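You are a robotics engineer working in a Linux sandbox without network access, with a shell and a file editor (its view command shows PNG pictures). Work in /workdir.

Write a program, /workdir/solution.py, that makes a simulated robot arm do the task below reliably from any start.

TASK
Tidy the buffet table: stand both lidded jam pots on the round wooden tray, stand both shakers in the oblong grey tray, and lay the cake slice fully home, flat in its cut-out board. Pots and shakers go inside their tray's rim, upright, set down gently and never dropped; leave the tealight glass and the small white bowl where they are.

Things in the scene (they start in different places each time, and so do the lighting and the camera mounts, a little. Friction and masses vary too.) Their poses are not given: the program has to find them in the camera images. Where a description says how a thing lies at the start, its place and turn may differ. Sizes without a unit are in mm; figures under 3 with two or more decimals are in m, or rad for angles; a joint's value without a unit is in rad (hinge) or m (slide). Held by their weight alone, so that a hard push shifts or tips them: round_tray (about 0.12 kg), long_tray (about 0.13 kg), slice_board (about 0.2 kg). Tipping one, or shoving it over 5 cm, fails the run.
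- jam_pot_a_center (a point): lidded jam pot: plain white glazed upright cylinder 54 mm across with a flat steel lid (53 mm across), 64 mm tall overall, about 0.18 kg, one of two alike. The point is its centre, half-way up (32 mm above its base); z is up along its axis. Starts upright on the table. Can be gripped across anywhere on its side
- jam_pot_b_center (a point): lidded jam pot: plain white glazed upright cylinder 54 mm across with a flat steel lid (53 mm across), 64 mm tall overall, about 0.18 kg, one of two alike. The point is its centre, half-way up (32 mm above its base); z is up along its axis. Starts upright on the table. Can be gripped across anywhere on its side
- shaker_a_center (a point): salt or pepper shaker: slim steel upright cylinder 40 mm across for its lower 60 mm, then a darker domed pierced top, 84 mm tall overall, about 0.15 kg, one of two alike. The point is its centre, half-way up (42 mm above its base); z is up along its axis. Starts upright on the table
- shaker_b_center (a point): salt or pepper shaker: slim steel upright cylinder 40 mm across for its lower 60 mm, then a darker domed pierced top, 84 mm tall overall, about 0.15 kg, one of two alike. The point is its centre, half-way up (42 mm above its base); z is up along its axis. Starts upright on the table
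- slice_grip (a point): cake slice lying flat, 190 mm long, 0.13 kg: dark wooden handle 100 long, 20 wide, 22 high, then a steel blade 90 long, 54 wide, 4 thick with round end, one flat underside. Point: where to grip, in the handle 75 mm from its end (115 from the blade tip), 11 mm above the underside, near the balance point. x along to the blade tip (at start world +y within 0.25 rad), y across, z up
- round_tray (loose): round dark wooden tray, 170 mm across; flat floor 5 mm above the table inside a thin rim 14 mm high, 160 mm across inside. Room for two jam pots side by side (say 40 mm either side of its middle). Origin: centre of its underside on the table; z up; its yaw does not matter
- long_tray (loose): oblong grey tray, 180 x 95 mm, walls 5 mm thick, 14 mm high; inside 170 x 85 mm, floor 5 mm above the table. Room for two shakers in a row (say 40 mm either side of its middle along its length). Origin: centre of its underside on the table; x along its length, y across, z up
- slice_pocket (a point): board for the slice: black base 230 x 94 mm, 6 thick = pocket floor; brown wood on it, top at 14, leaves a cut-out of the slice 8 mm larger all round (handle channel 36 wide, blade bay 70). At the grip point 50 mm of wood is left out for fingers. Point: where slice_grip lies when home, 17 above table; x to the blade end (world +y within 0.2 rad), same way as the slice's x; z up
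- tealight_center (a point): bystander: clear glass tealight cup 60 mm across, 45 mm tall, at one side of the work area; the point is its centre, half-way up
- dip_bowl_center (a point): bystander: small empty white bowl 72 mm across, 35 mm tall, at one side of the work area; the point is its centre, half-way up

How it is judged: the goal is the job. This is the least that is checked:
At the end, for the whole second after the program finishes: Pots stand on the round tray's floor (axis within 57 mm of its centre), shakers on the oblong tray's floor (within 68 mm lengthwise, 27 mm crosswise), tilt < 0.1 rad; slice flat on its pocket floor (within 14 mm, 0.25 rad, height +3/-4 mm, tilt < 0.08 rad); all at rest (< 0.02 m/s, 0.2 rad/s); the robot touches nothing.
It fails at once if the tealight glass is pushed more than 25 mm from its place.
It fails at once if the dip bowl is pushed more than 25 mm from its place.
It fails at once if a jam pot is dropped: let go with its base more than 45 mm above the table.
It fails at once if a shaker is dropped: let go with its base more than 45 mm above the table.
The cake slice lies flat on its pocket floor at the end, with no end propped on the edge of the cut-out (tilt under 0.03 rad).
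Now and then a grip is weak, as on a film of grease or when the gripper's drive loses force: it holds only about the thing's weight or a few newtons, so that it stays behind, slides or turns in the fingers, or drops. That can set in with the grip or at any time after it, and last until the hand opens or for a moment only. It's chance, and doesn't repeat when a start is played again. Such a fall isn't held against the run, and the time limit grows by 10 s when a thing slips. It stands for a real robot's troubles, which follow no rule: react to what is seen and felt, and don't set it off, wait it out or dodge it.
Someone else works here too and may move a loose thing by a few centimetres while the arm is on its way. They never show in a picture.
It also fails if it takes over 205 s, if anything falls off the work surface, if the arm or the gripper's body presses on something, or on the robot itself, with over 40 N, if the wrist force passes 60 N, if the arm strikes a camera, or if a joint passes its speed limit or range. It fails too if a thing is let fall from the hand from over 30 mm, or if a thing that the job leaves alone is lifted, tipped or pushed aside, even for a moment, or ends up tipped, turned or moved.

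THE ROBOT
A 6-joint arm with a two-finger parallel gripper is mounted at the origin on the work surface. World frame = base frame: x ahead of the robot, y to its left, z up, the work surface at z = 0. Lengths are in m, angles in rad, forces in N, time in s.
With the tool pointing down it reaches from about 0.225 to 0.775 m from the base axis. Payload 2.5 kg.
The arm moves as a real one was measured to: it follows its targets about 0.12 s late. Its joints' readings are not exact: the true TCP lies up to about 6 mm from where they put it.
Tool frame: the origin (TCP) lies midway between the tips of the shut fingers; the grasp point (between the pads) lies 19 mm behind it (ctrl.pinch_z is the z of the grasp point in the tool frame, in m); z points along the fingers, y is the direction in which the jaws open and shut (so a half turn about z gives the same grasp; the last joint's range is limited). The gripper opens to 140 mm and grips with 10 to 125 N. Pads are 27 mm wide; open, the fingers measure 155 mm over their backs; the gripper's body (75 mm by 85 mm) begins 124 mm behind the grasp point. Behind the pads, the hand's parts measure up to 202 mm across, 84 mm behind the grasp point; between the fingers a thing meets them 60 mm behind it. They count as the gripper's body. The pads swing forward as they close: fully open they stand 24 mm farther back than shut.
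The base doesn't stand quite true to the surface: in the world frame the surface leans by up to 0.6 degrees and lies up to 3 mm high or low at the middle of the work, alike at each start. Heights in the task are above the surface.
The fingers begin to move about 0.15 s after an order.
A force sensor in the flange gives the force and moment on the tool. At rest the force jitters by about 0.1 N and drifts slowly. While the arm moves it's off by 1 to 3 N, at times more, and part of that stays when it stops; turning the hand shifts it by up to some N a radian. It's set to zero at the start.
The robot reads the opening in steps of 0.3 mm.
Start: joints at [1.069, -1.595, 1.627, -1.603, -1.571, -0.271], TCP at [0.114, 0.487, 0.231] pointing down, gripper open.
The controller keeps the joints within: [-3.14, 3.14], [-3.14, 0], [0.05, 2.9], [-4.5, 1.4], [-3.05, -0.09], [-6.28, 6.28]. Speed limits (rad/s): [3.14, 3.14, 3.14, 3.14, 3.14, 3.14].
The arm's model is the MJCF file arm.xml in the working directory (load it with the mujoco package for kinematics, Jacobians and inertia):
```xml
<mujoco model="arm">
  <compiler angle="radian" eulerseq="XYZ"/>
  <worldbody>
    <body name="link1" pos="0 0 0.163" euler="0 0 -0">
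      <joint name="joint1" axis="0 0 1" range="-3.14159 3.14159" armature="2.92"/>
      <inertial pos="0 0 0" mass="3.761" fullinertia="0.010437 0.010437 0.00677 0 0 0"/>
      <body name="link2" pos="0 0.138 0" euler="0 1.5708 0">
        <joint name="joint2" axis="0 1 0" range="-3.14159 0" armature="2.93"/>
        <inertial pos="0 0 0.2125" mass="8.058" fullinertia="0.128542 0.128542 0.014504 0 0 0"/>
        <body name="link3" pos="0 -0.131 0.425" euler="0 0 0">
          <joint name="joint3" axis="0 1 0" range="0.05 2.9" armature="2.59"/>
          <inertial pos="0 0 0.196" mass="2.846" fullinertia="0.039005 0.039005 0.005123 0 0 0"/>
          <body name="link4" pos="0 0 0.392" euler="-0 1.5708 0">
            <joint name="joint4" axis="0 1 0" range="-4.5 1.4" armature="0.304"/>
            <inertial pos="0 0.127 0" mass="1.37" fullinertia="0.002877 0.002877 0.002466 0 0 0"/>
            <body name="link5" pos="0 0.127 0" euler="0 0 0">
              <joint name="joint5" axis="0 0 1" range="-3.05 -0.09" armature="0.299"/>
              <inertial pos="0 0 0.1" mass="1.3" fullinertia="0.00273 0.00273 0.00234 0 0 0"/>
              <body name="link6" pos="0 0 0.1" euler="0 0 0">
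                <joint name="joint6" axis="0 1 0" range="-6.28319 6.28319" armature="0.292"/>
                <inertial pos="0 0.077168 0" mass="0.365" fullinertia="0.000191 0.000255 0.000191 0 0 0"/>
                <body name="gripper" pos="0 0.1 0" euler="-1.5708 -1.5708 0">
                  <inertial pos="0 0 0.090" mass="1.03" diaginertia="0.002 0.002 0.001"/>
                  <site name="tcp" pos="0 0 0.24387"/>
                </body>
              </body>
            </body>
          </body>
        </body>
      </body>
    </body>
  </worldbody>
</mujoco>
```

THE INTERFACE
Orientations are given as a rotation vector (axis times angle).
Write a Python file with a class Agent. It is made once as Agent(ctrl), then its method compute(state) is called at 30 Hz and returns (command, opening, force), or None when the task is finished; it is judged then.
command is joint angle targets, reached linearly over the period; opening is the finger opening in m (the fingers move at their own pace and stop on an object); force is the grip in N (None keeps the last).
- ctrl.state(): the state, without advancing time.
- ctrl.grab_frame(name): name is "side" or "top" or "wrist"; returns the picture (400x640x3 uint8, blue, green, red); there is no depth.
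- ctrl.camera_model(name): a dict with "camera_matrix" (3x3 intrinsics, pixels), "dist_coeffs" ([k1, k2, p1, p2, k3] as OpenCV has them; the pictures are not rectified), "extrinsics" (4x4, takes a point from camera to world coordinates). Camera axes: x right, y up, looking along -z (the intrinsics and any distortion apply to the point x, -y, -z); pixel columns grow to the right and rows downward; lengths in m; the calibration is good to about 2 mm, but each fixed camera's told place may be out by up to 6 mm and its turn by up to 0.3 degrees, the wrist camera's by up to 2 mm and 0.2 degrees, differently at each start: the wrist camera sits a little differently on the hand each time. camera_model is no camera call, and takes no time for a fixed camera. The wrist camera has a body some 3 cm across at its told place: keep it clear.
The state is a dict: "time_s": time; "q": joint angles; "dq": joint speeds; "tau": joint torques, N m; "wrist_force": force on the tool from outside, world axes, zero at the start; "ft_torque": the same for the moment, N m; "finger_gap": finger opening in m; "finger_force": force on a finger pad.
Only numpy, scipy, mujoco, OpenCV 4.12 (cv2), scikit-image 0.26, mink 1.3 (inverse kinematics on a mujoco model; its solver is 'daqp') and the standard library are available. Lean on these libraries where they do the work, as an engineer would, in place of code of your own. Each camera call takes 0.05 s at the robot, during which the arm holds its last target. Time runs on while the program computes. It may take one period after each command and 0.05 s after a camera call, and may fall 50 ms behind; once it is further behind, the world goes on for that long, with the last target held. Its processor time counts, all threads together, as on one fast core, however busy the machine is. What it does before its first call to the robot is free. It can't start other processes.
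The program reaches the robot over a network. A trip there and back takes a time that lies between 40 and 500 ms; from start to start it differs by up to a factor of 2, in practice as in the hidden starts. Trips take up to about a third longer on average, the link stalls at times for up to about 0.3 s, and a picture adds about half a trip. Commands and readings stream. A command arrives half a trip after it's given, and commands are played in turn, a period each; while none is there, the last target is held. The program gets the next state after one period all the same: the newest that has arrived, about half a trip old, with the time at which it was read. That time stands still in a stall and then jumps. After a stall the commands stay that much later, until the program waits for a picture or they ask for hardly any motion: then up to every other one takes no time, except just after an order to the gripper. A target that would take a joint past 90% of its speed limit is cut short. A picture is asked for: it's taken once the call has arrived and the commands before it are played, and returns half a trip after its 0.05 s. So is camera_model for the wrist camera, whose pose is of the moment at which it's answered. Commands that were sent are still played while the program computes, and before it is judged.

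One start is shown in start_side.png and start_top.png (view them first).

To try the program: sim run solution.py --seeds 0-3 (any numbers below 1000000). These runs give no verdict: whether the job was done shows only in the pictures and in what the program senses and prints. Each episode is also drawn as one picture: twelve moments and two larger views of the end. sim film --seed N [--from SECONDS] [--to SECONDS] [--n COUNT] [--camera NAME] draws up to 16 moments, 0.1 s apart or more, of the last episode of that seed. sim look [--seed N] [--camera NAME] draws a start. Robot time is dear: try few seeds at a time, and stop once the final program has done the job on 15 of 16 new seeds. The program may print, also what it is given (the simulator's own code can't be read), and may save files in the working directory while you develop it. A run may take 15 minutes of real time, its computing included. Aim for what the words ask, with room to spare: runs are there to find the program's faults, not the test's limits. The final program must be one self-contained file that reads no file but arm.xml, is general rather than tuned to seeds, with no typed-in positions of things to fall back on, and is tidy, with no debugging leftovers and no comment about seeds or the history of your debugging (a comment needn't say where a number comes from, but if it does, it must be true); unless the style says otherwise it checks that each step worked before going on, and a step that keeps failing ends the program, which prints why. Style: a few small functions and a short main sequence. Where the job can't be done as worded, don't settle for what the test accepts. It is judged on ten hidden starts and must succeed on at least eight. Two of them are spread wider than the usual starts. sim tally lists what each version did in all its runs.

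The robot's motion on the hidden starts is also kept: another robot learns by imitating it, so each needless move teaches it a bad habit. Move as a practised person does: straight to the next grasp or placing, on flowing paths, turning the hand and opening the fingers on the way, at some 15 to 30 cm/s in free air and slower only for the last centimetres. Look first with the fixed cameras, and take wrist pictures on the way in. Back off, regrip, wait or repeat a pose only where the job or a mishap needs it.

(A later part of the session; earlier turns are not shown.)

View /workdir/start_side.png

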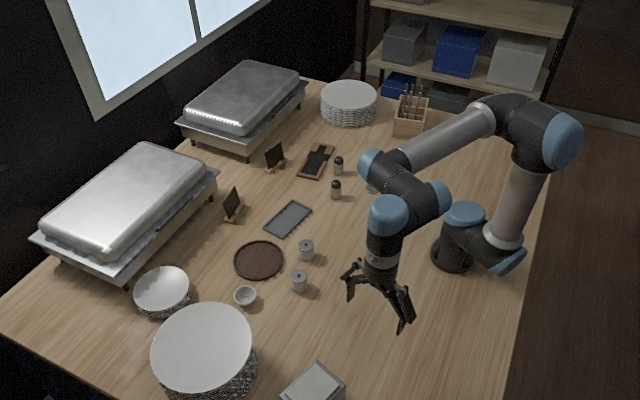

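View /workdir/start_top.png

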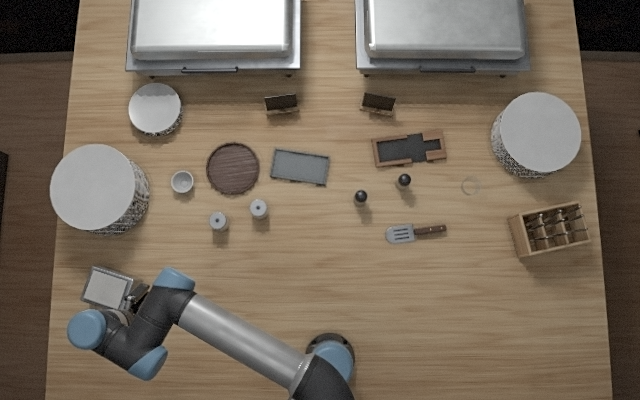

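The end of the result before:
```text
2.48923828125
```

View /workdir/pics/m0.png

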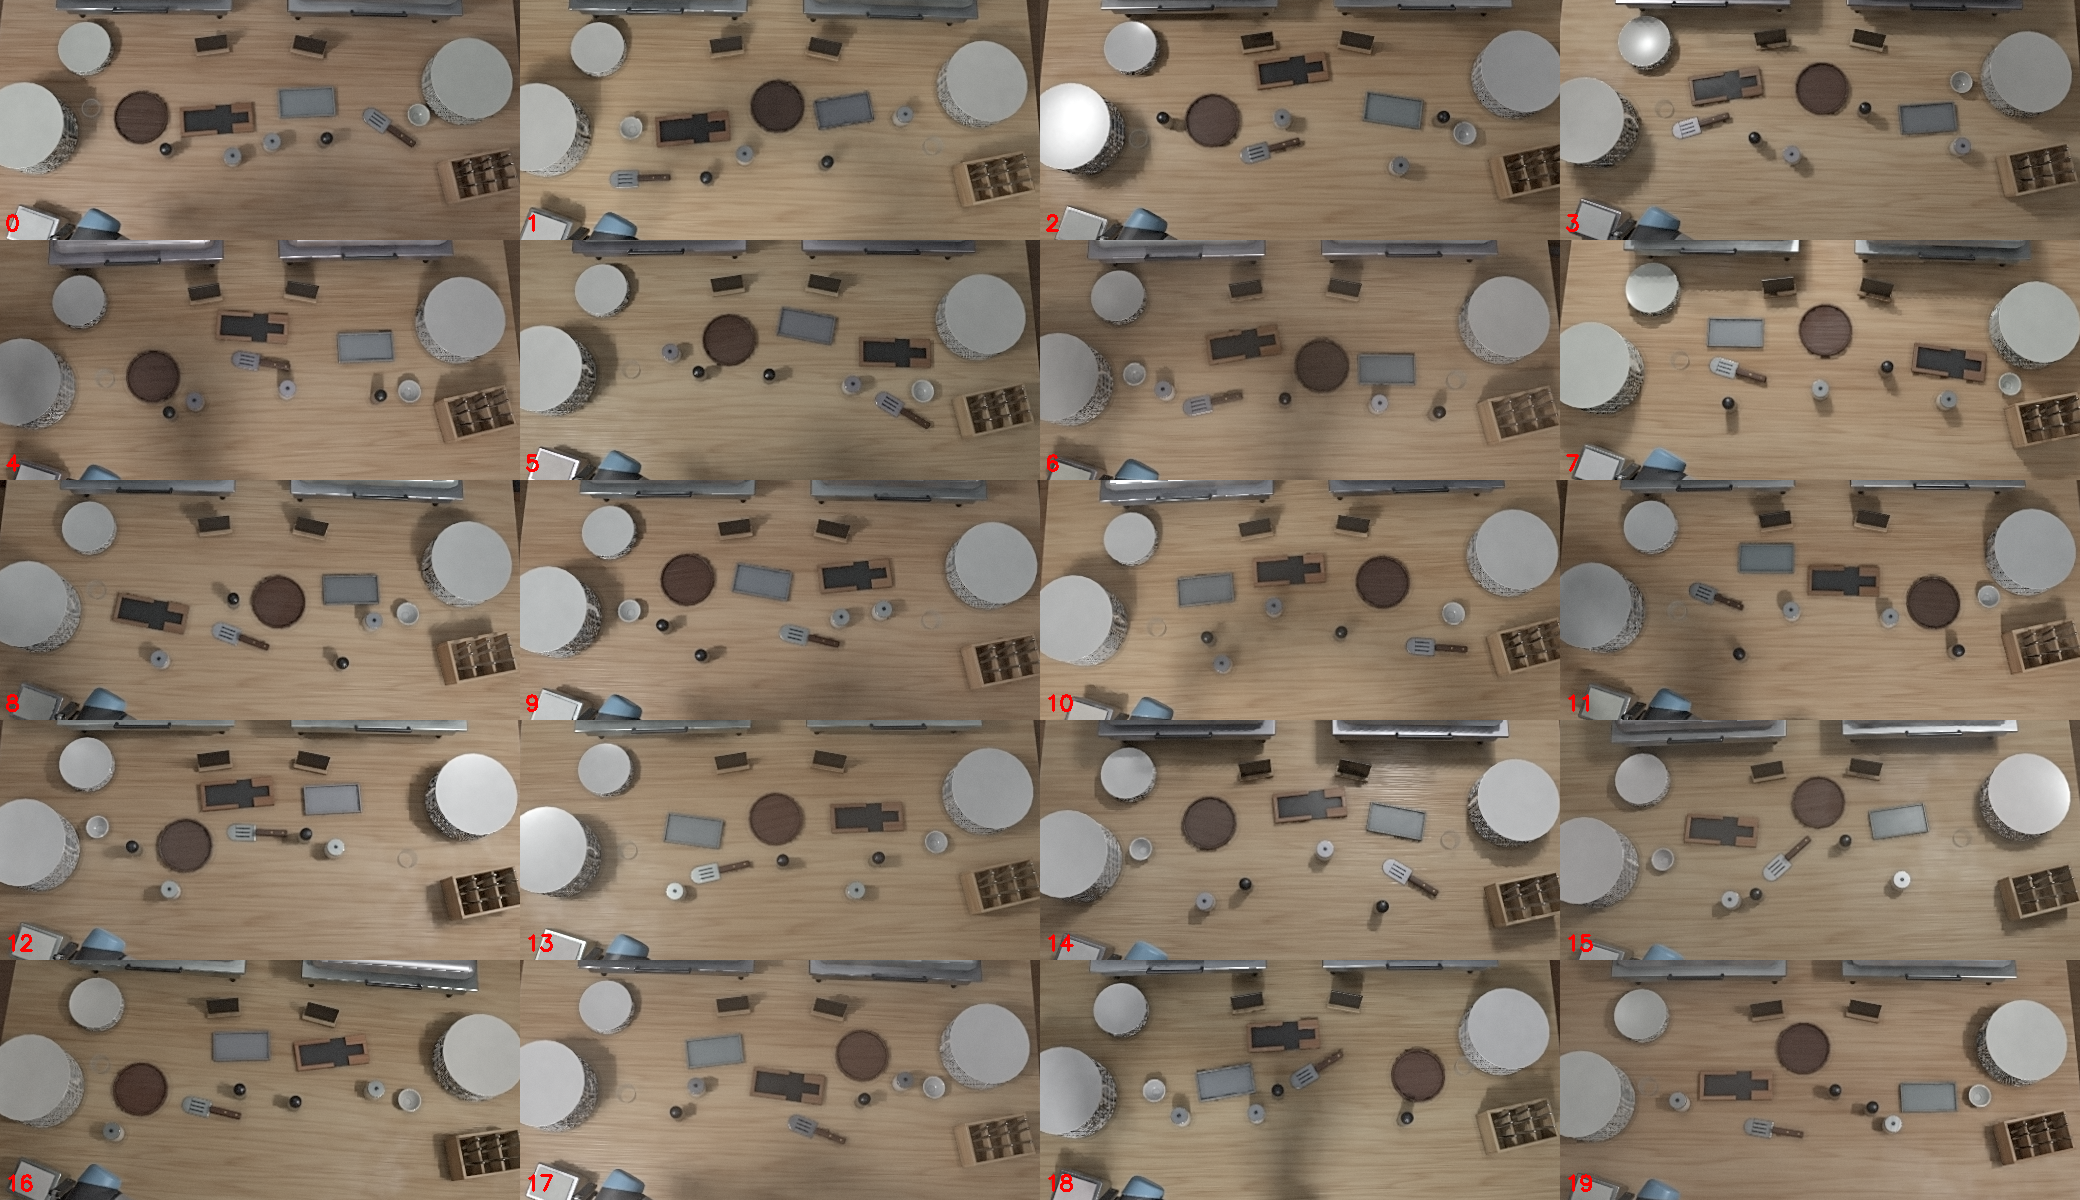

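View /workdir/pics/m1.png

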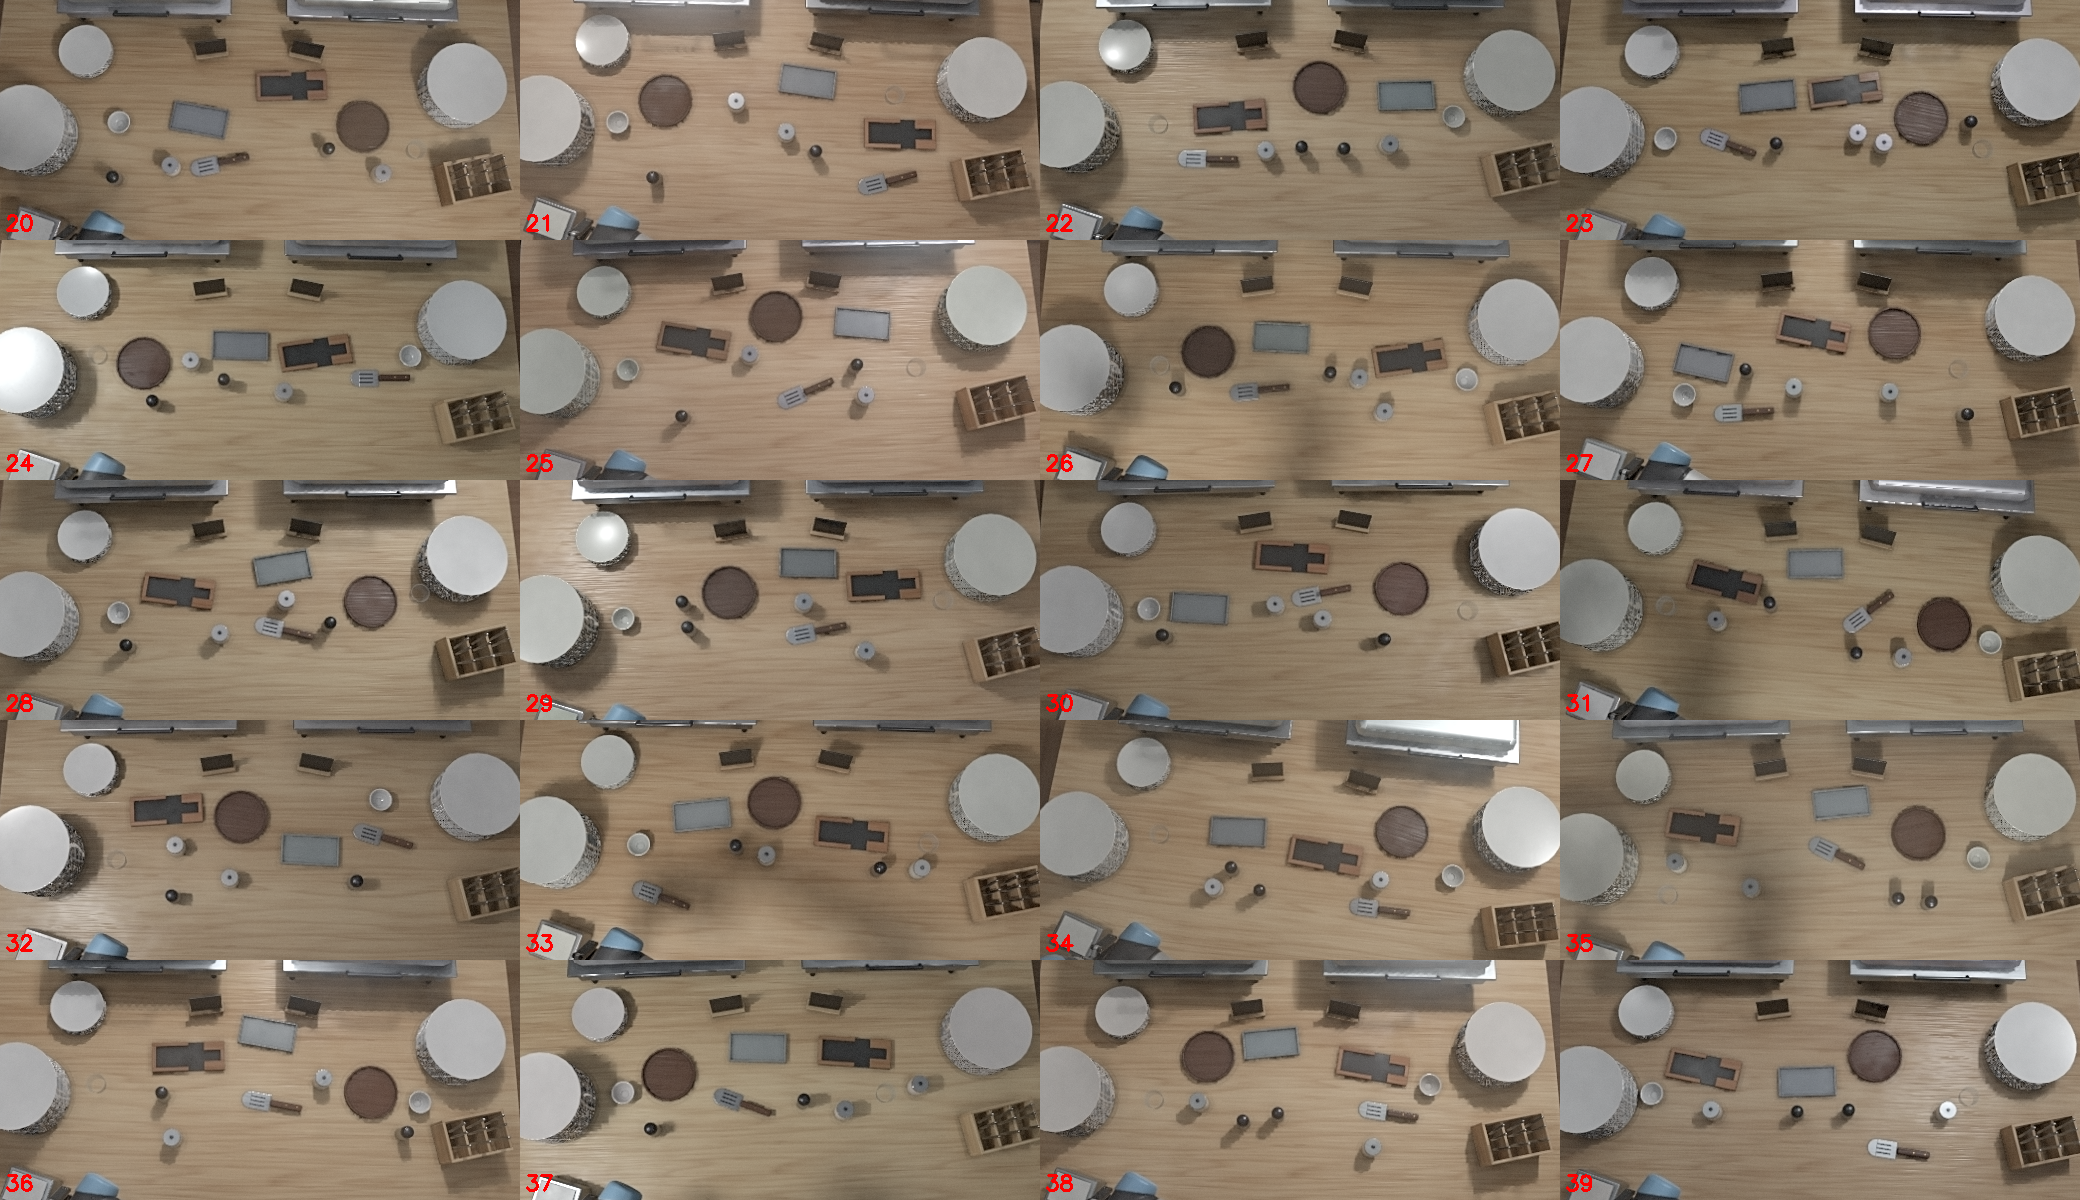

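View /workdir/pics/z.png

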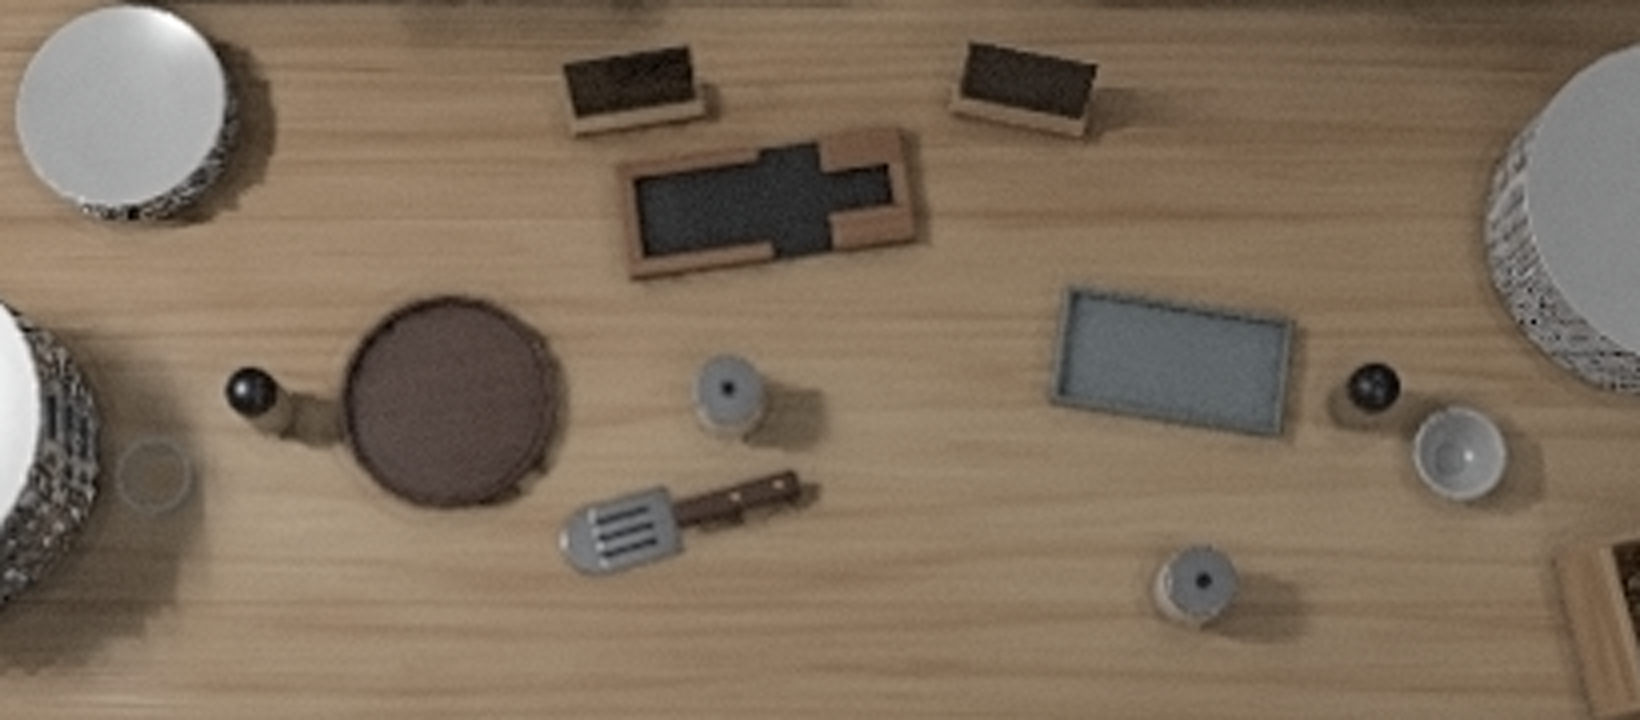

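```bash
cd /workdir; cat > feat.py <<'E'
import cv2,numpy as np,pickle,glob,mujoco
d=pickle.load(open(glob.glob('data/probe*')[0],'rb'))
m=d['top'][1]
def proj(P,m):
    T=np.linalg.inv(m['extrinsics']); c=(P@T[:3,:3].T+T[:3,3])*[1,-1,-1]
    u=c[...,:2]/c[...,2:]; u=u*(1+m['dist_coeffs'][0]*(u**2).sum(-1,keepdims=True)); K=m['camera_matrix']
    return u*[K[0,0],K[1,1]]+K[:2,2]
X,Y=np.meshgrid(np.arange(0.85,0.15,-0.0025),np.arange(0.75,-0.75,-0.0025),indexing='ij')
uv=proj(np.dstack([X,Y,0*X]),m).astype(np.float32)
rows=[]
for s in [2,14,21,39,6,31]:
    im=cv2.remap(cv2.imread(f'data/look_top_{s}.png'),uv,None,cv2.INTER_LINEAR)
    L=np.log(cv2.GaussianBlur(im,(0,0),0.7).astype(np.float32)+4)
    bg=np.log(cv2.resize(cv2.medianBlur(cv2.resize(im,None,fx=.25,fy=.25,interpolation=cv2.INTER_AREA),41),im.shape[1::-1]).astype(np.float32)+4)
    D=L-bg
    f=[D.mean(2)*100,(D[...,0]-D[...,1])*400,(D[...,2]-D[...,1])*600]
    rows.append(np.hstack([im]+[cv2.cvtColor(np.clip(128+a,0,255).astype(np.uint8),cv2.COLOR_GRAY2BGR) for a in f]))
cv2.imwrite('pics/z.png',np.vstack(rows))
M=mujoco.MjModel.from_xml_path('arm.xml');D=mujoco.MjData(M);D.qpos[:]=d['state']['q'];mujoco.mj_kinematics(M,D)
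T=np.eye(4);T[:3,:3]=D.site_xmat[0].reshape(3,3);T[:3,3]=D.site_xpos[0];print(T.round(4));print((np.linalg.inv(T)@d['wrist'][1]['extrinsics']).round(4))
E
python feat.py
```

View /workdir/pics/z.png

View /workdir/pics/film_1_2.png

```text
[[ 0.2288  0.9735  0.      0.1144]
 [ 0.9735 -0.2288 -0.      0.4867]
 [-0.      0.     -1.      0.2312]
 [ 0.      0.      0.      1.    ]]
[[ 9.000e-04  9.736e-01  2.283e-01  7.560e-02]
 [ 1.000e+00 -8.000e-04 -6.000e-04  1.680e-02]
 [-4.000e-04  2.283e-01 -9.736e-01 -2.245e-01]
 [ 0.000e+00  0.000e+00  0.000e+00  1.000e+00]]
```

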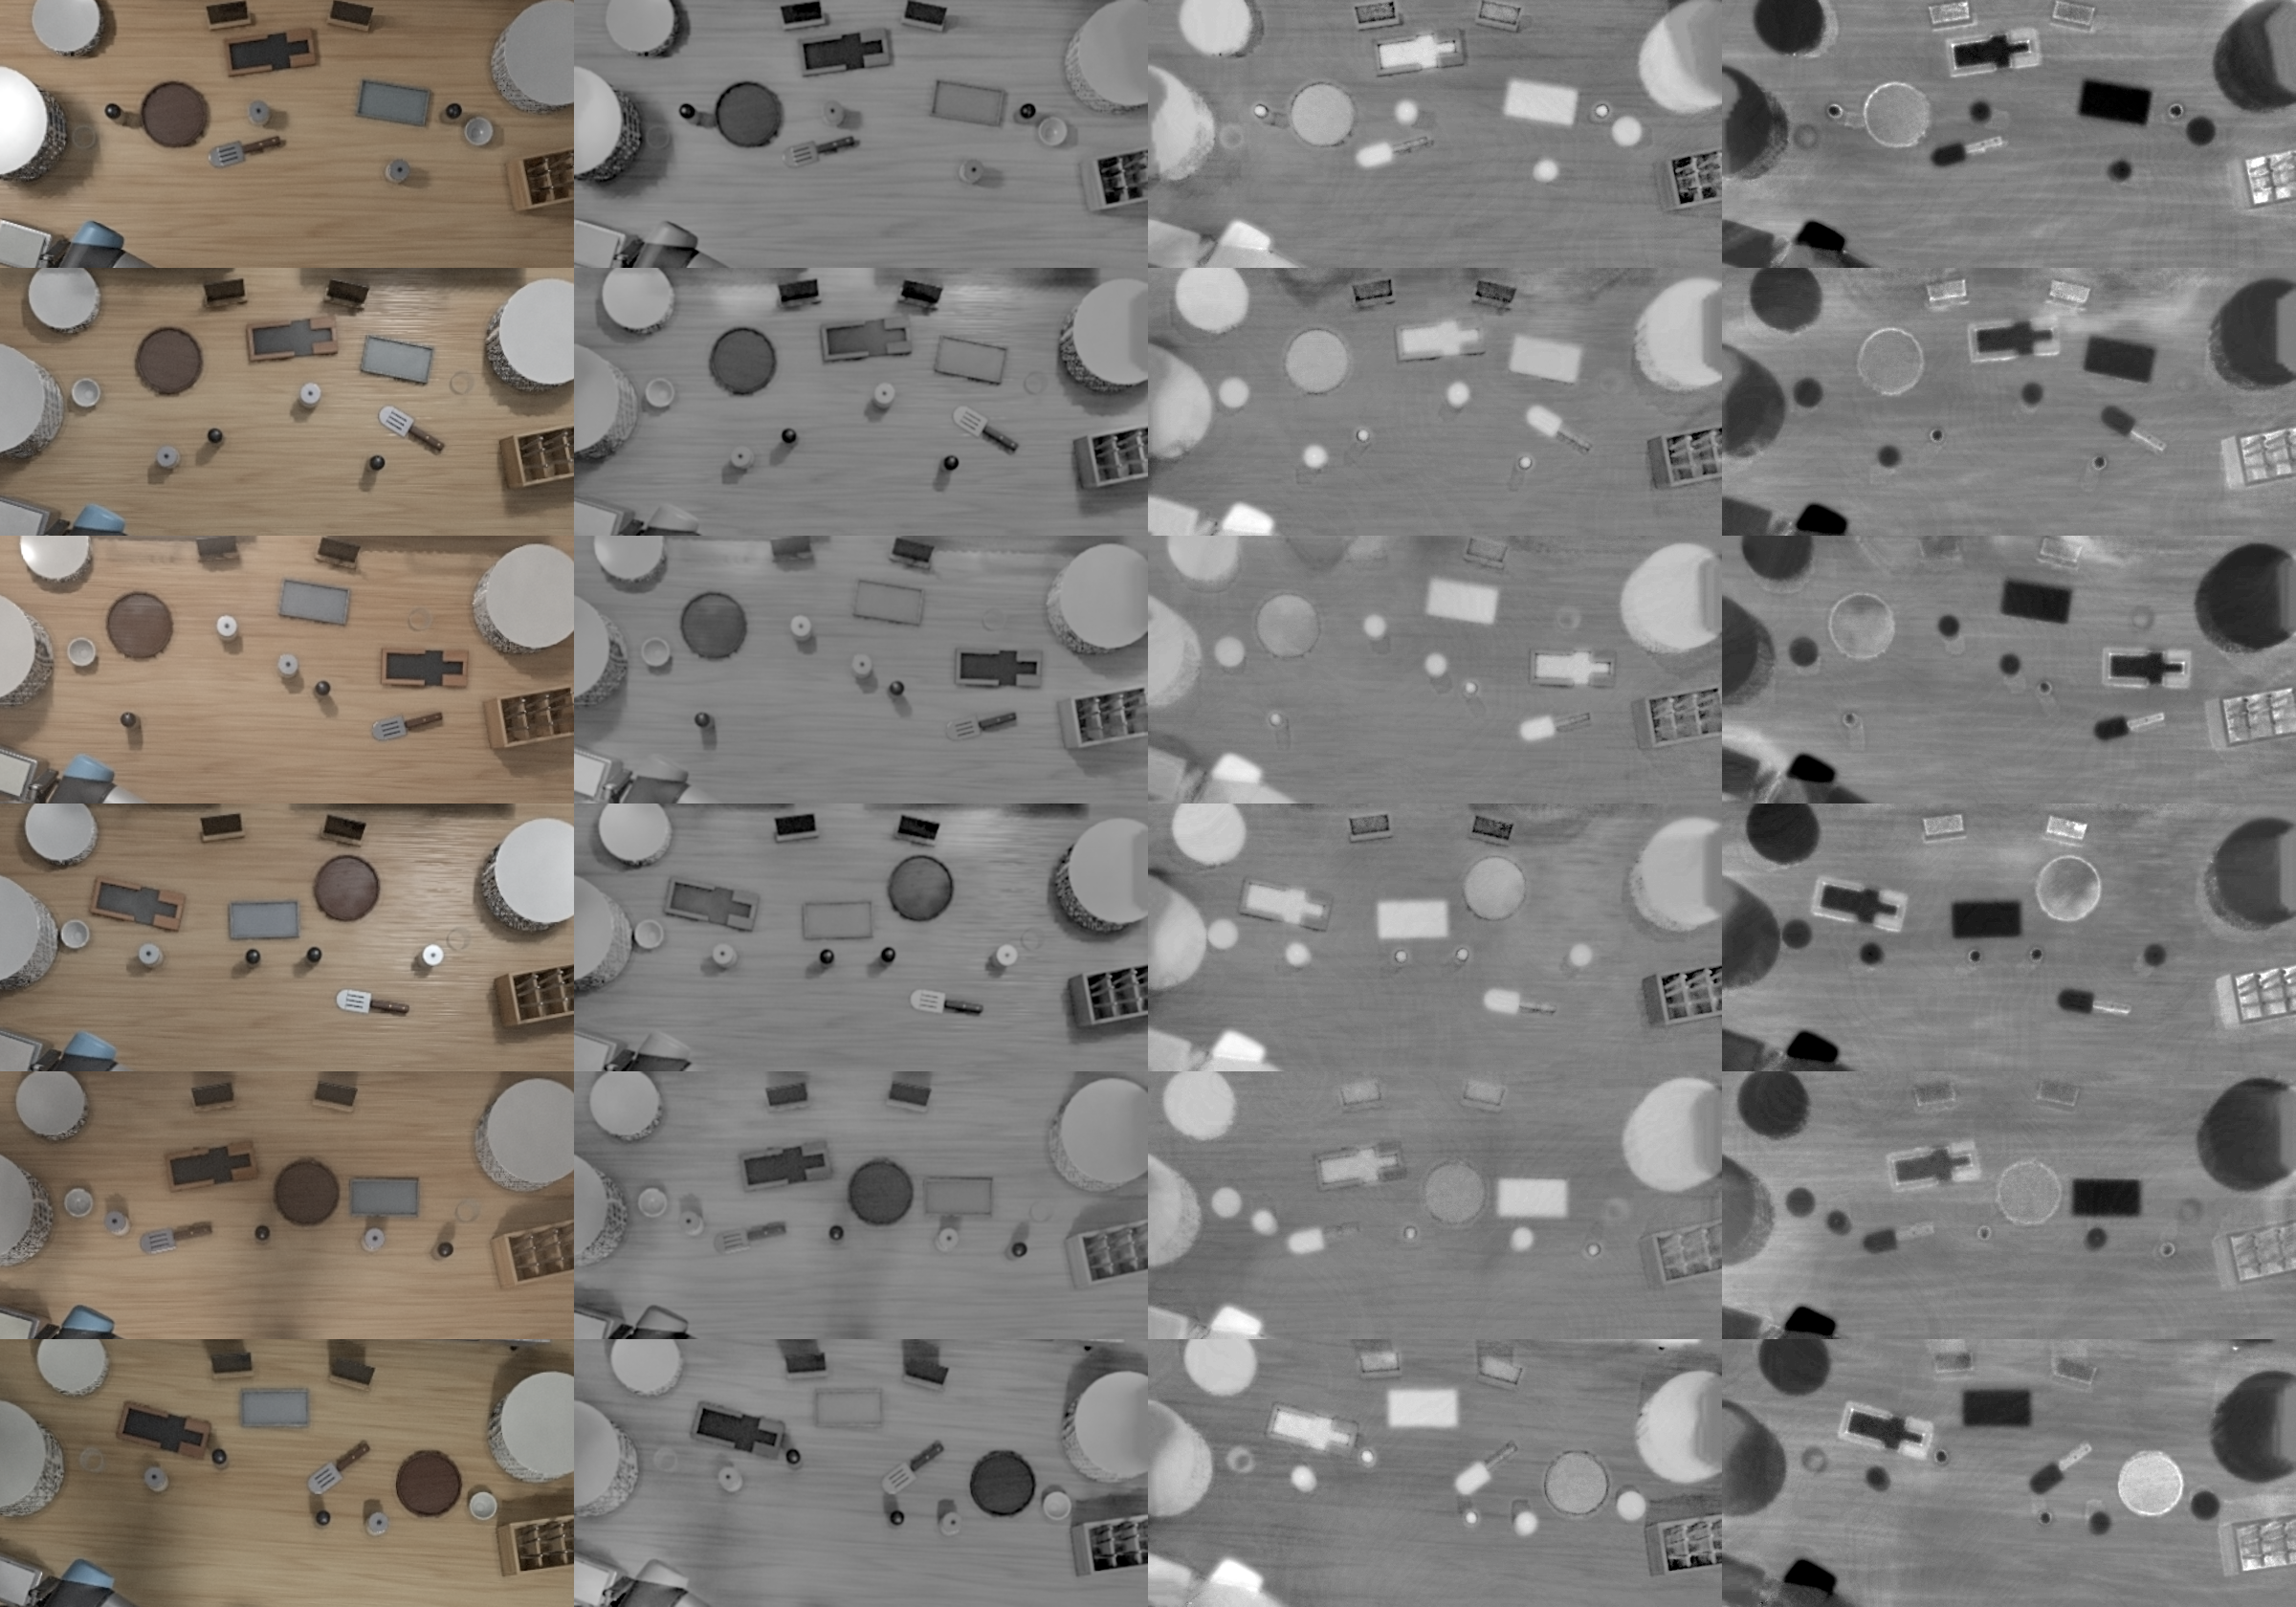

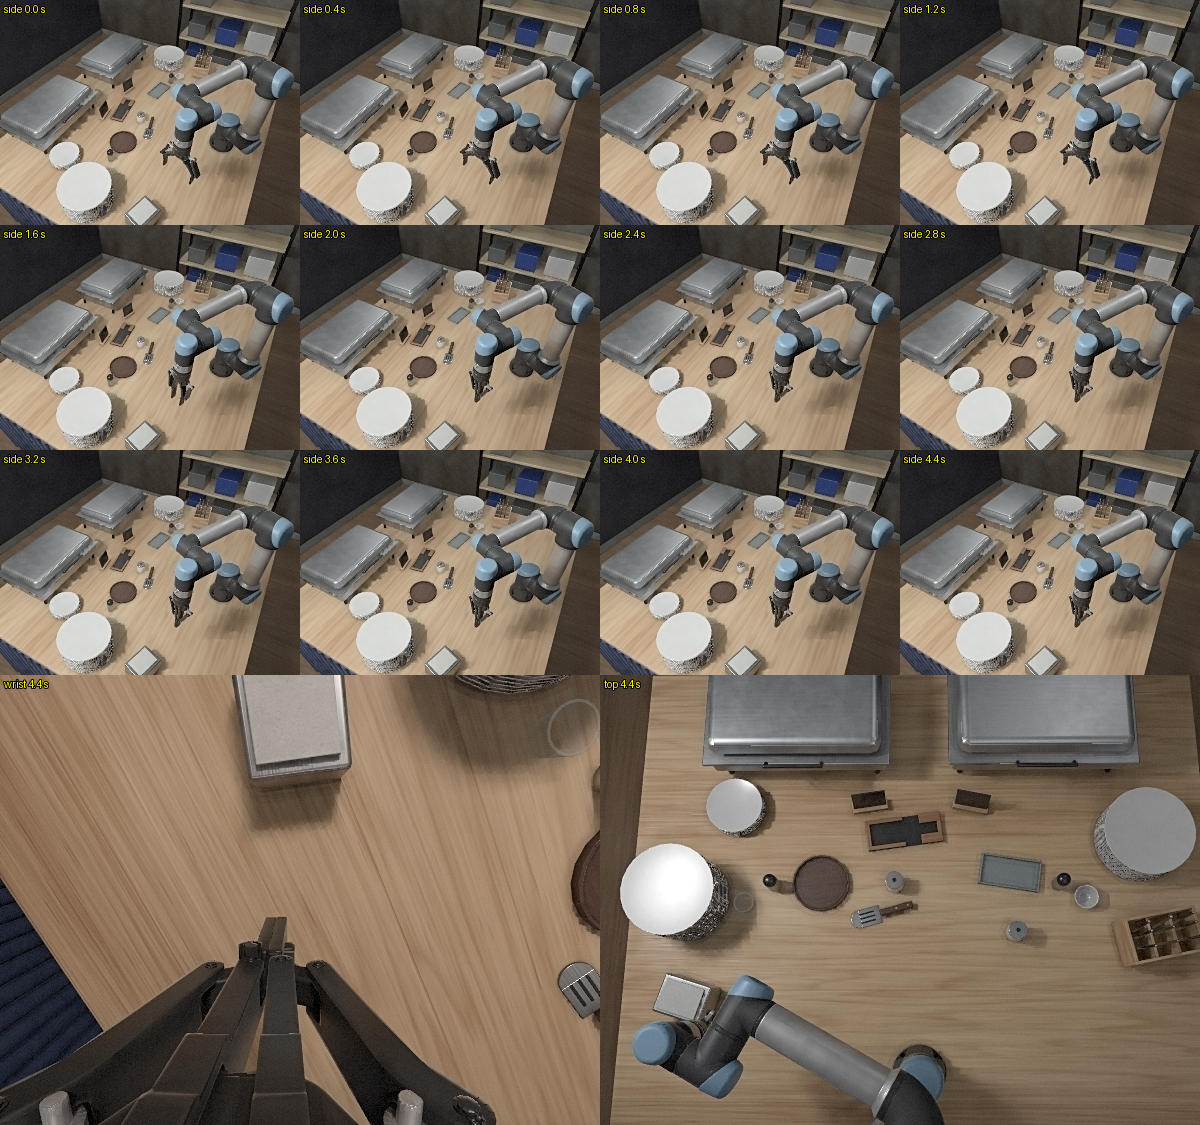

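```bash
cd /workdir; (for s in $(seq 40 119); do p=$(sim look --seed $s --camera top | sed 's/picture: //'); mv $p data/look_top_$s.png; done) 
cat > vis0.py <<'E'
import cv2,numpy as np
def project(cam,P):
    T=np.linalg.inv(cam['extrinsics']); c=(P@T[:3,:3].T+T[:3,3])*[1,-1,-1]
    u=c[...,:2]/c[...,2:]; u=u*(1+cam['dist_coeffs'][0]*(u**2).sum(-1,keepdims=True)); K=cam['camera_matrix']
    return u*[K[0,0],K[1,1]]+K[:2,2]
def circle(r,x=0,n=40):
    a=np.linspace(0,2*np.pi,n,endpoint=False); return np.c_[x+r*np.cos(a),r*np.sin(a)]
def box(x0,x1,w): return np.array([[x0,-w],[x1,-w],[x1,w],[x0,w]],float)
def mirror(p): p=np.array(p,float); return np.vstack([p*[1,-1],p[::-1]])
POCKET=mirror([[-83,18],[-25,18],[-25,47],[25,47],[25,35],[123,35]])
BLADE=mirror([[25,27]]+[[88+27*np.sin(a),27*np.cos(a)] for a in np.linspace(0,1.45,6)])
T={ # height, turn range, patches (grey,dark)
'round':(10,0,[(circle(100),0,0),(circle(85),.2,.8)]),
'long':(10,.5,[(box(-105,105,62),0,0),(box(-90,90,47.5),1,.1)]),
'board':(10,.5,[(box(-105,145,57),0,0),(box(-95,135,47),0,.3),(POCKET,1,.9)]),
'slice':(10,1.2,[(box(-88,40,24),0,0),(box(12,127,40),0,0),(BLADE,1,0),(box(-75,25,10),.1,.8)]),
'bowl':(30,0,[(circle(50),0,0),(circle(36),1,0)]),
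'pot':(60,0,[(circle(42),0,0),(circle(28),1,0),(circle(5),1,.6)]),
'shaker':(68,0,[(circle(30),0,0),(circle(20),.5,1),(circle(14),.9,1)]),
}
def features(im):
    L=np.log(im.astype(np.float32)+4)
    small=cv2.resize(im,None,fx=.125,fy=.125,interpolation=cv2.INTER_AREA)
    Ls=np.log(small.astype(np.float32)+4)
    warm=Ls[...,2]-Ls[...,0]; 
    h,w=warm.shape
    tw=np.median(warm[h//4:3*h//4,w//4:3*w//4])
    wood=(np.abs(warm-tw)<.25*tw)&(Ls[...,1]>np.median(Ls[h//4:3*h//4,w//4:3*w//4,1])-.5)
    wgt=wood.astype(np.float32)+1e-4
    bg=cv2.GaussianBlur(Ls*wgt[...,None],(0,0),4)/cv2.GaussianBlur(wgt,(0,0),4)[...,None]
    bg=cv2.resize(bg,im.shape[1::-1])
    g=1-(L[...,2]-L[...,0])/np.maximum(bg[...,2]-bg[...,0],.2)
    d=(bg[...,1]-L[...,1])/.9
    return np.clip(np.dstack([g,d]),0,1)
def match(F,cam,kind,lo,hi,res,n=1):
    h,turn,patches=T[kind]
    R=max(np.linalg.norm(p[0],axis=1).max() for p in patches)/1000; k=int(R/res)+1
    xs=np.arange(lo[0]-k*res,hi[0]+k*res,res); ys=np.arange(lo[1]-k*res,hi[1]+k*res,res)
    X,Y=np.meshgrid(xs,ys)
    V=cv2.remap(F,project(cam,np.dstack([X,Y,0*X+h/1000])).astype(np.float32),None,cv2.INTER_LINEAR)
    S=[];yaws=np.pi/2+np.arange(-turn,turn+1e-6,.1)
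    for yaw in yaws:
        t=np.zeros((4*(2*k+1),)*2+(3,),np.float32); c,s=np.cos(yaw),np.sin(yaw)
        for p,g,d in patches: cv2.fillPoly(t,[np.round(((p@[[c,s],[-s,c]])/1000/res+k)*4+1.5).astype(np.int32)],(g,d,1))
        t=cv2.resize(t,(2*k+1,)*2,interpolation=cv2.INTER_AREA); m=t[...,2]; t=t[...,:2]
        t0=t-m[...,None]*t.sum((0,1))/m.sum()
        # explained contrast
        cc=cv2.matchTemplate(V,t0,cv2.TM_CCORR)
        e=cv2.matchTemplate((V**2).sum(2),m,cv2.TM_CCORR)-sum(cv2.matchTemplate(np.ascontiguousarray(V[...,i]),m,cv2.TM_CCORR)**2 for i in (0,1))/m.sum()
        tt=(t0**2).sum()
        S.append(2*cc/(e+tt))
    S=np.array(S);out=[]
    for _ in range(n):
        a,i,j=np.unravel_index(S.argmax(),S.shape); out.append((S[a,i,j],xs[j+k],ys[i+k],yaws[a]))
        r=int(.04/res); S[:,max(i-r,0):i+r,max(j-r,0):j+r]=-1
    return out
if __name__=='__main__':
    import pickle,glob,time
    cv2.setNumThreads(1)
    cam=pickle.load(open(glob.glob('data/probe*')[0],'rb'))['top'][1]
    res={k:[] for k in T};ims=[]
    for s in range(120):
        im=cv2.imread(f'data/look_top_{s}.png');t=time.time();F=features(im)
        for k in T:
            n=2 if k in('pot','shaker') else 1
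            o=match(F,cam,k,(.25,-.62),(.75,.62),.003 if n==2 or k=='bowl' else .005,n+1); res[k].append(o)
    print(time.time()-t)
    for k in T:
        a=np.array(res[k]); print(k,'true min',np.sort(a[:,-2,0])[:6].round(2),np.argsort(a[:,-2,0])[:6],'false max',np.sort(a[:,-1,0])[-6:].round(2),np.argsort(a[:,-1,0])[-6:])
        print('   range',a[:,:-1,1:].min((0,1)).round(2),a[:,:-1,1:].max((0,1)).round(2), np.hypot(a[:,:-1,1],a[:,:-1,2]).max())
E
python vis0.py
```

```text
0.5717477798461914
round true min [0.42 0.52 0.53 0.55 0.55 0.56] [93 48 41 23 72 27] false max [0.45 0.46 0.48 0.49 0.49 0.51] [68 16 53 30 65 12]
   range [ 0.47 -0.38  1.57] [0.69 0.42 1.57] 0.7340640299047497
long true min [0.84 0.85 0.86 0.86 0.87 0.87] [112  88  80  69  61  14] false max [0.59 0.6  0.61 0.61 0.62 0.65] [  3  92 114  82 108 105]
   range [ 0.5  -0.38  1.37] [0.71 0.41 1.77] 0.7242409819942539
board true min [0.65 0.67 0.69 0.7  0.7  0.72] [ 71  82 105  75  34  66] false max [0.6  0.61 0.61 0.61 0.62 0.63] [119  90   1  70  45  56]
   range [ 0.5  -0.41  1.27] [0.72 0.39 1.77] 0.7295375247374196
slice true min [0.83 0.87 0.87 0.87 0.88 0.88] [79 46 95 49  4  2] false max [0.7  0.71 0.71 0.71 0.73 0.74] [ 72  47  83  31 111  60]
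   range [ 0.32 -0.42  0.77] [0.6  0.45 2.27] 0.6713605588653538
bowl true min [0.74 0.76 0.77 0.77 0.78 0.8 ] [ 74  62  73 118  44  89] false max [0.78 0.78 0.78 0.79 0.79 0.8 ] [ 9 65  1 69 91 68]
   range [ 0.4  -0.57  1.57] [0.68 0.55 1.57] 0.8233522939787085
pot true min [0.77 0.81 0.83 0.83 0.84 0.84] [79 17 53 73  3 82] false max [0.74 0.74 0.75 0.75 0.76 0.76] [13 55 17 56  4  5]
   range [ 0.32 -0.43  1.57] [0.6  0.48 1.57] 0.6992631836440419
shaker true min [0.51 0.52 0.63 0.65 0.66 0.66] [71 41 20 42 34 25] false max [0.62 0.63 0.63 0.63 0.63 0.63] [53 94 91 61 16 99]
   range [ 0.32 -0.44  1.57] [0.65 0.5  1.57] 0.725035861182053
```

```bash
cd /workdir; cat > mot0.py <<'E'
import mujoco, mink, pickle, time
from scipy.spatial.transform import Rotation
DT=1/30
def tool_frame(p):
    T=np.eye(4); T[:3,:3]=Rotation.from_euler('ZYX',[p[3],0,np.pi]).as_matrix(); T[:3,3]=p[:3]; return T
class Agent:
    def __init__(s,ctrl):
        s.c=ctrl; s.m=mujoco.MjModel.from_xml_path('arm.xml'); s.cfg=mink.Configuration(s.m); s.fkc=mink.Configuration(s.m)
        s.task=mink.FrameTask('tcp','site',1.,1.); cv2.setNumThreads(1)
        s.st=ctrl.state(); s.cfg.update(s.st['q']); T=s.fk(s.st['q']); s.pose=np.r_[T[:3,3],np.arctan2(T[1,0],T[0,0])]
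        s.open=.14; s.log=[]; s.pics=[]; s.g=s.job(); s.tag=''
    def fk(s,q): s.fkc.update(q); return s.fkc.get_transform_frame_to_world('tcp','site').as_matrix()
    def compute(s,st):
        s.st=st
        try: next(s.g)
        except StopIteration:
            pickle.dump((s.log,s.pics),open('data/col_%d.pkl'%time.time(),'wb')); return None
        s.task.set_target(mink.SE3.from_matrix(tool_frame(s.pose)))
        for _ in range(2): s.cfg.integrate_inplace(mink.solve_ik(s.cfg,[s.task],1.,'daqp',1e-6),1.)
        s.log.append((s.tag,st,s.pose.copy(),s.fk(st['q'])[:3,3],s.open))
        return s.cfg.q.copy(),s.open,20
    def move(s,*legs,stop=None):
        P=np.array([s.pose]+[l[0] for l in legs]); d=np.diff(P,axis=0)
        t=np.r_[0,np.cumsum(np.maximum(np.linalg.norm(d[:,:3],axis=1)/[l[1] for l in legs],np.abs(d[:,3])/1.2)+1e-6)]
        w=np.hanning(15)[1:-1]; w/=w.sum(); ts=np.arange(-12,t[-1]/DT+13)*DT
        for p in np.array([np.convolve(np.interp(ts,t,c),w,'valid') for c in P.T]).T[1:]:
            if stop and stop(): return True
            s.pose=p; yield
    def wait(s,t):
        for _ in range(int(t/DT)): yield
    def snap(s,tag,name='wrist'):
        im=s.c.grab_frame(name); st=s.c.state(); m=s.c.camera_model(name); st2=s.c.state()
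        s.pics.append((tag,im,m,s.fk(st['q']),s.fk(st2['q']),s.pose.copy(),st)); return im,m
    def down(s,z,v=.015):
        f0=s.st['wrist_force'][2]
        hit=yield from s.move((np.r_[s.pose[:2],z,s.pose[3]],v),stop=lambda:s.st['wrist_force'][2]-f0>3)
        p=s.fk(s.st['q'])[:3,3]; print(s.tag,'hit',hit,p.round(4),s.pose[2].round(4)); s.pose[2]=p[2]
    def job(s):
        im,cam=s.snap('top','top'); s.snap('side','side'); F=features(im); o={}
        for k in T:
            n=2 if k in('pot','shaker') else 1
            o[k]=[np.array(a[1:]) for a in match(F,cam,k,(.25,-.6),(.75,.6),.003 if n==2 or k=='bowl' else .005,n)]
        print(o); Y=np.pi/2
        def at(p,z,dx=0,dy=0): c,n=np.cos(p[2]),np.sin(p[2]); return np.r_[p[0]+c*dx-n*dy,p[1]+n*dx+c*dy,z,p[2]]
        for k,i,tr,dx,zg,op in [('pot',0,'round',.04,.025,.095),('pot',1,'round',-.04,.025,.095),('shaker',0,'long',.04,.025,.08),('shaker',1,'long',-.04,.025,.08),('slice',0,'board',0,.008,.06)]:
            p=o[k][i]; s.open=op; s.tag=k+' go'
            yield from s.move((np.r_[s.pose[:2],.14,s.pose[3]],.2),(at(p,.13,-.03,.02),.28)); yield from s.wait(.1); s.snap(k+' far')
            yield from s.move((at(p,.11),.2)); yield from s.wait(.1); s.snap(k+' hover')
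            s.tag=k+' descend'; f0=s.st['wrist_force'][2]
            yield from s.move((at(p,zg+.02),.1),(at(p,zg),.04),stop=lambda:s.st['wrist_force'][2]-f0>6)
            s.tag=k+' close'; s.open=0; yield from s.wait(1); s.snap(k+' gripped'); print(k,s.st['finger_gap'],s.st['finger_force'])
            t=o[tr][0]; s.tag=k+' carry'
            yield from s.move((at(p,.13),.15),(at(t,.13,dx-.03,.07),.28),(at(t,.1,dx-.03,.07),.2)); yield from s.wait(.1); s.snap(tr+' far')
            yield from s.move((at(t,.07,dx),.2)); yield from s.wait(.1); s.snap(tr+' hover'); s.tag=k+' place'
            yield from s.move((at(t,zg+.02,dx),.1)); yield from s.down(zg-.008)
            s.tag=k+' release'; yield from s.wait(.2); s.open=op; yield from s.wait(.6); s.snap(k+' released')
        s.open=0; s.tag='touch'
        for x,y in [(.33,.35),(.33,-.35),(.72,-.2),(.66,.3)]:
            yield from s.move((np.r_[s.pose[:2],.13,Y],.2),([x,y,.13,Y],.3),([x,y,.018,Y],.15)); yield from s.wait(.2); yield from s.down(-.015,.012); yield from s.wait(.3)
        yield from s.move((np.r_[s.pose[:2],.2,Y],.2),([.3,0,.25,Y],.3)); s.snap('top','top'); s.snap('side','side'); s.snap('end')
E
sed '/^if __name__/,$d' vis0.py > col.py; cat mot0.py >> col.py; sim run col.py --seeds 22
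```

```text
seed 22: stopped at 81.45 s: the force at the wrist passed 60 N (81.45 s, 0.27 s of it while the program computed)
  peaks (forces smoothed over 0.04 s; joint_speed as a share of its limit): {'wrist_N': 60.41, 'joint_speed': 0.29}
  printed:
    {'round': [array([ 0.645     , -0.065     ,  1.57079633])], 'long': [array([ 0.62      , -0.34      ,  1.57079633])], 'board': [array([0.55      , 0.2       , 1.67079633])], 'slice': [array([0.41      , 0.265     , 1.47079633])], 'bowl': [array([ 0.544     , -0.486     ,  1.57079633])], 'pot': [array([0.433     , 0.102     , 1.57079633]), array([ 0.451     , -0.276     ,  1.57079633])], 'shaker': [array([ 0.442     , -0.006     ,  1.57079633]), array([ 0.436     , -0.135     ,  1.57079633])]}
    pot 0.052735 19.459715202665393
    pot place hit True [ 0.6449 -0.025   0.0315] 0.0265
    pot 0.052735 19.89366458984705
    pot place hit True [ 0.6448 -0.105   0.0319] 0.0265
    shaker 0.03922 19.578946232119474
    shaker place hit True [ 0.6199 -0.2999  0.0312] 0.0265
    shaker 0.03922 19.75232568519914
    shaker place hit True [ 0.62   -0.38    0.0315] 0.0265
    slice 0.018815 20.155923664569855
    slice place hit True [0.55  0.2   0.022] 0.0175
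    touch hit True [0.33   0.35   0.0012] -0.0036
seed 22 drawn, picture: /workdir/pics/film_2_22.png
1 run
```

View /workdir/pics/film_2_22.png

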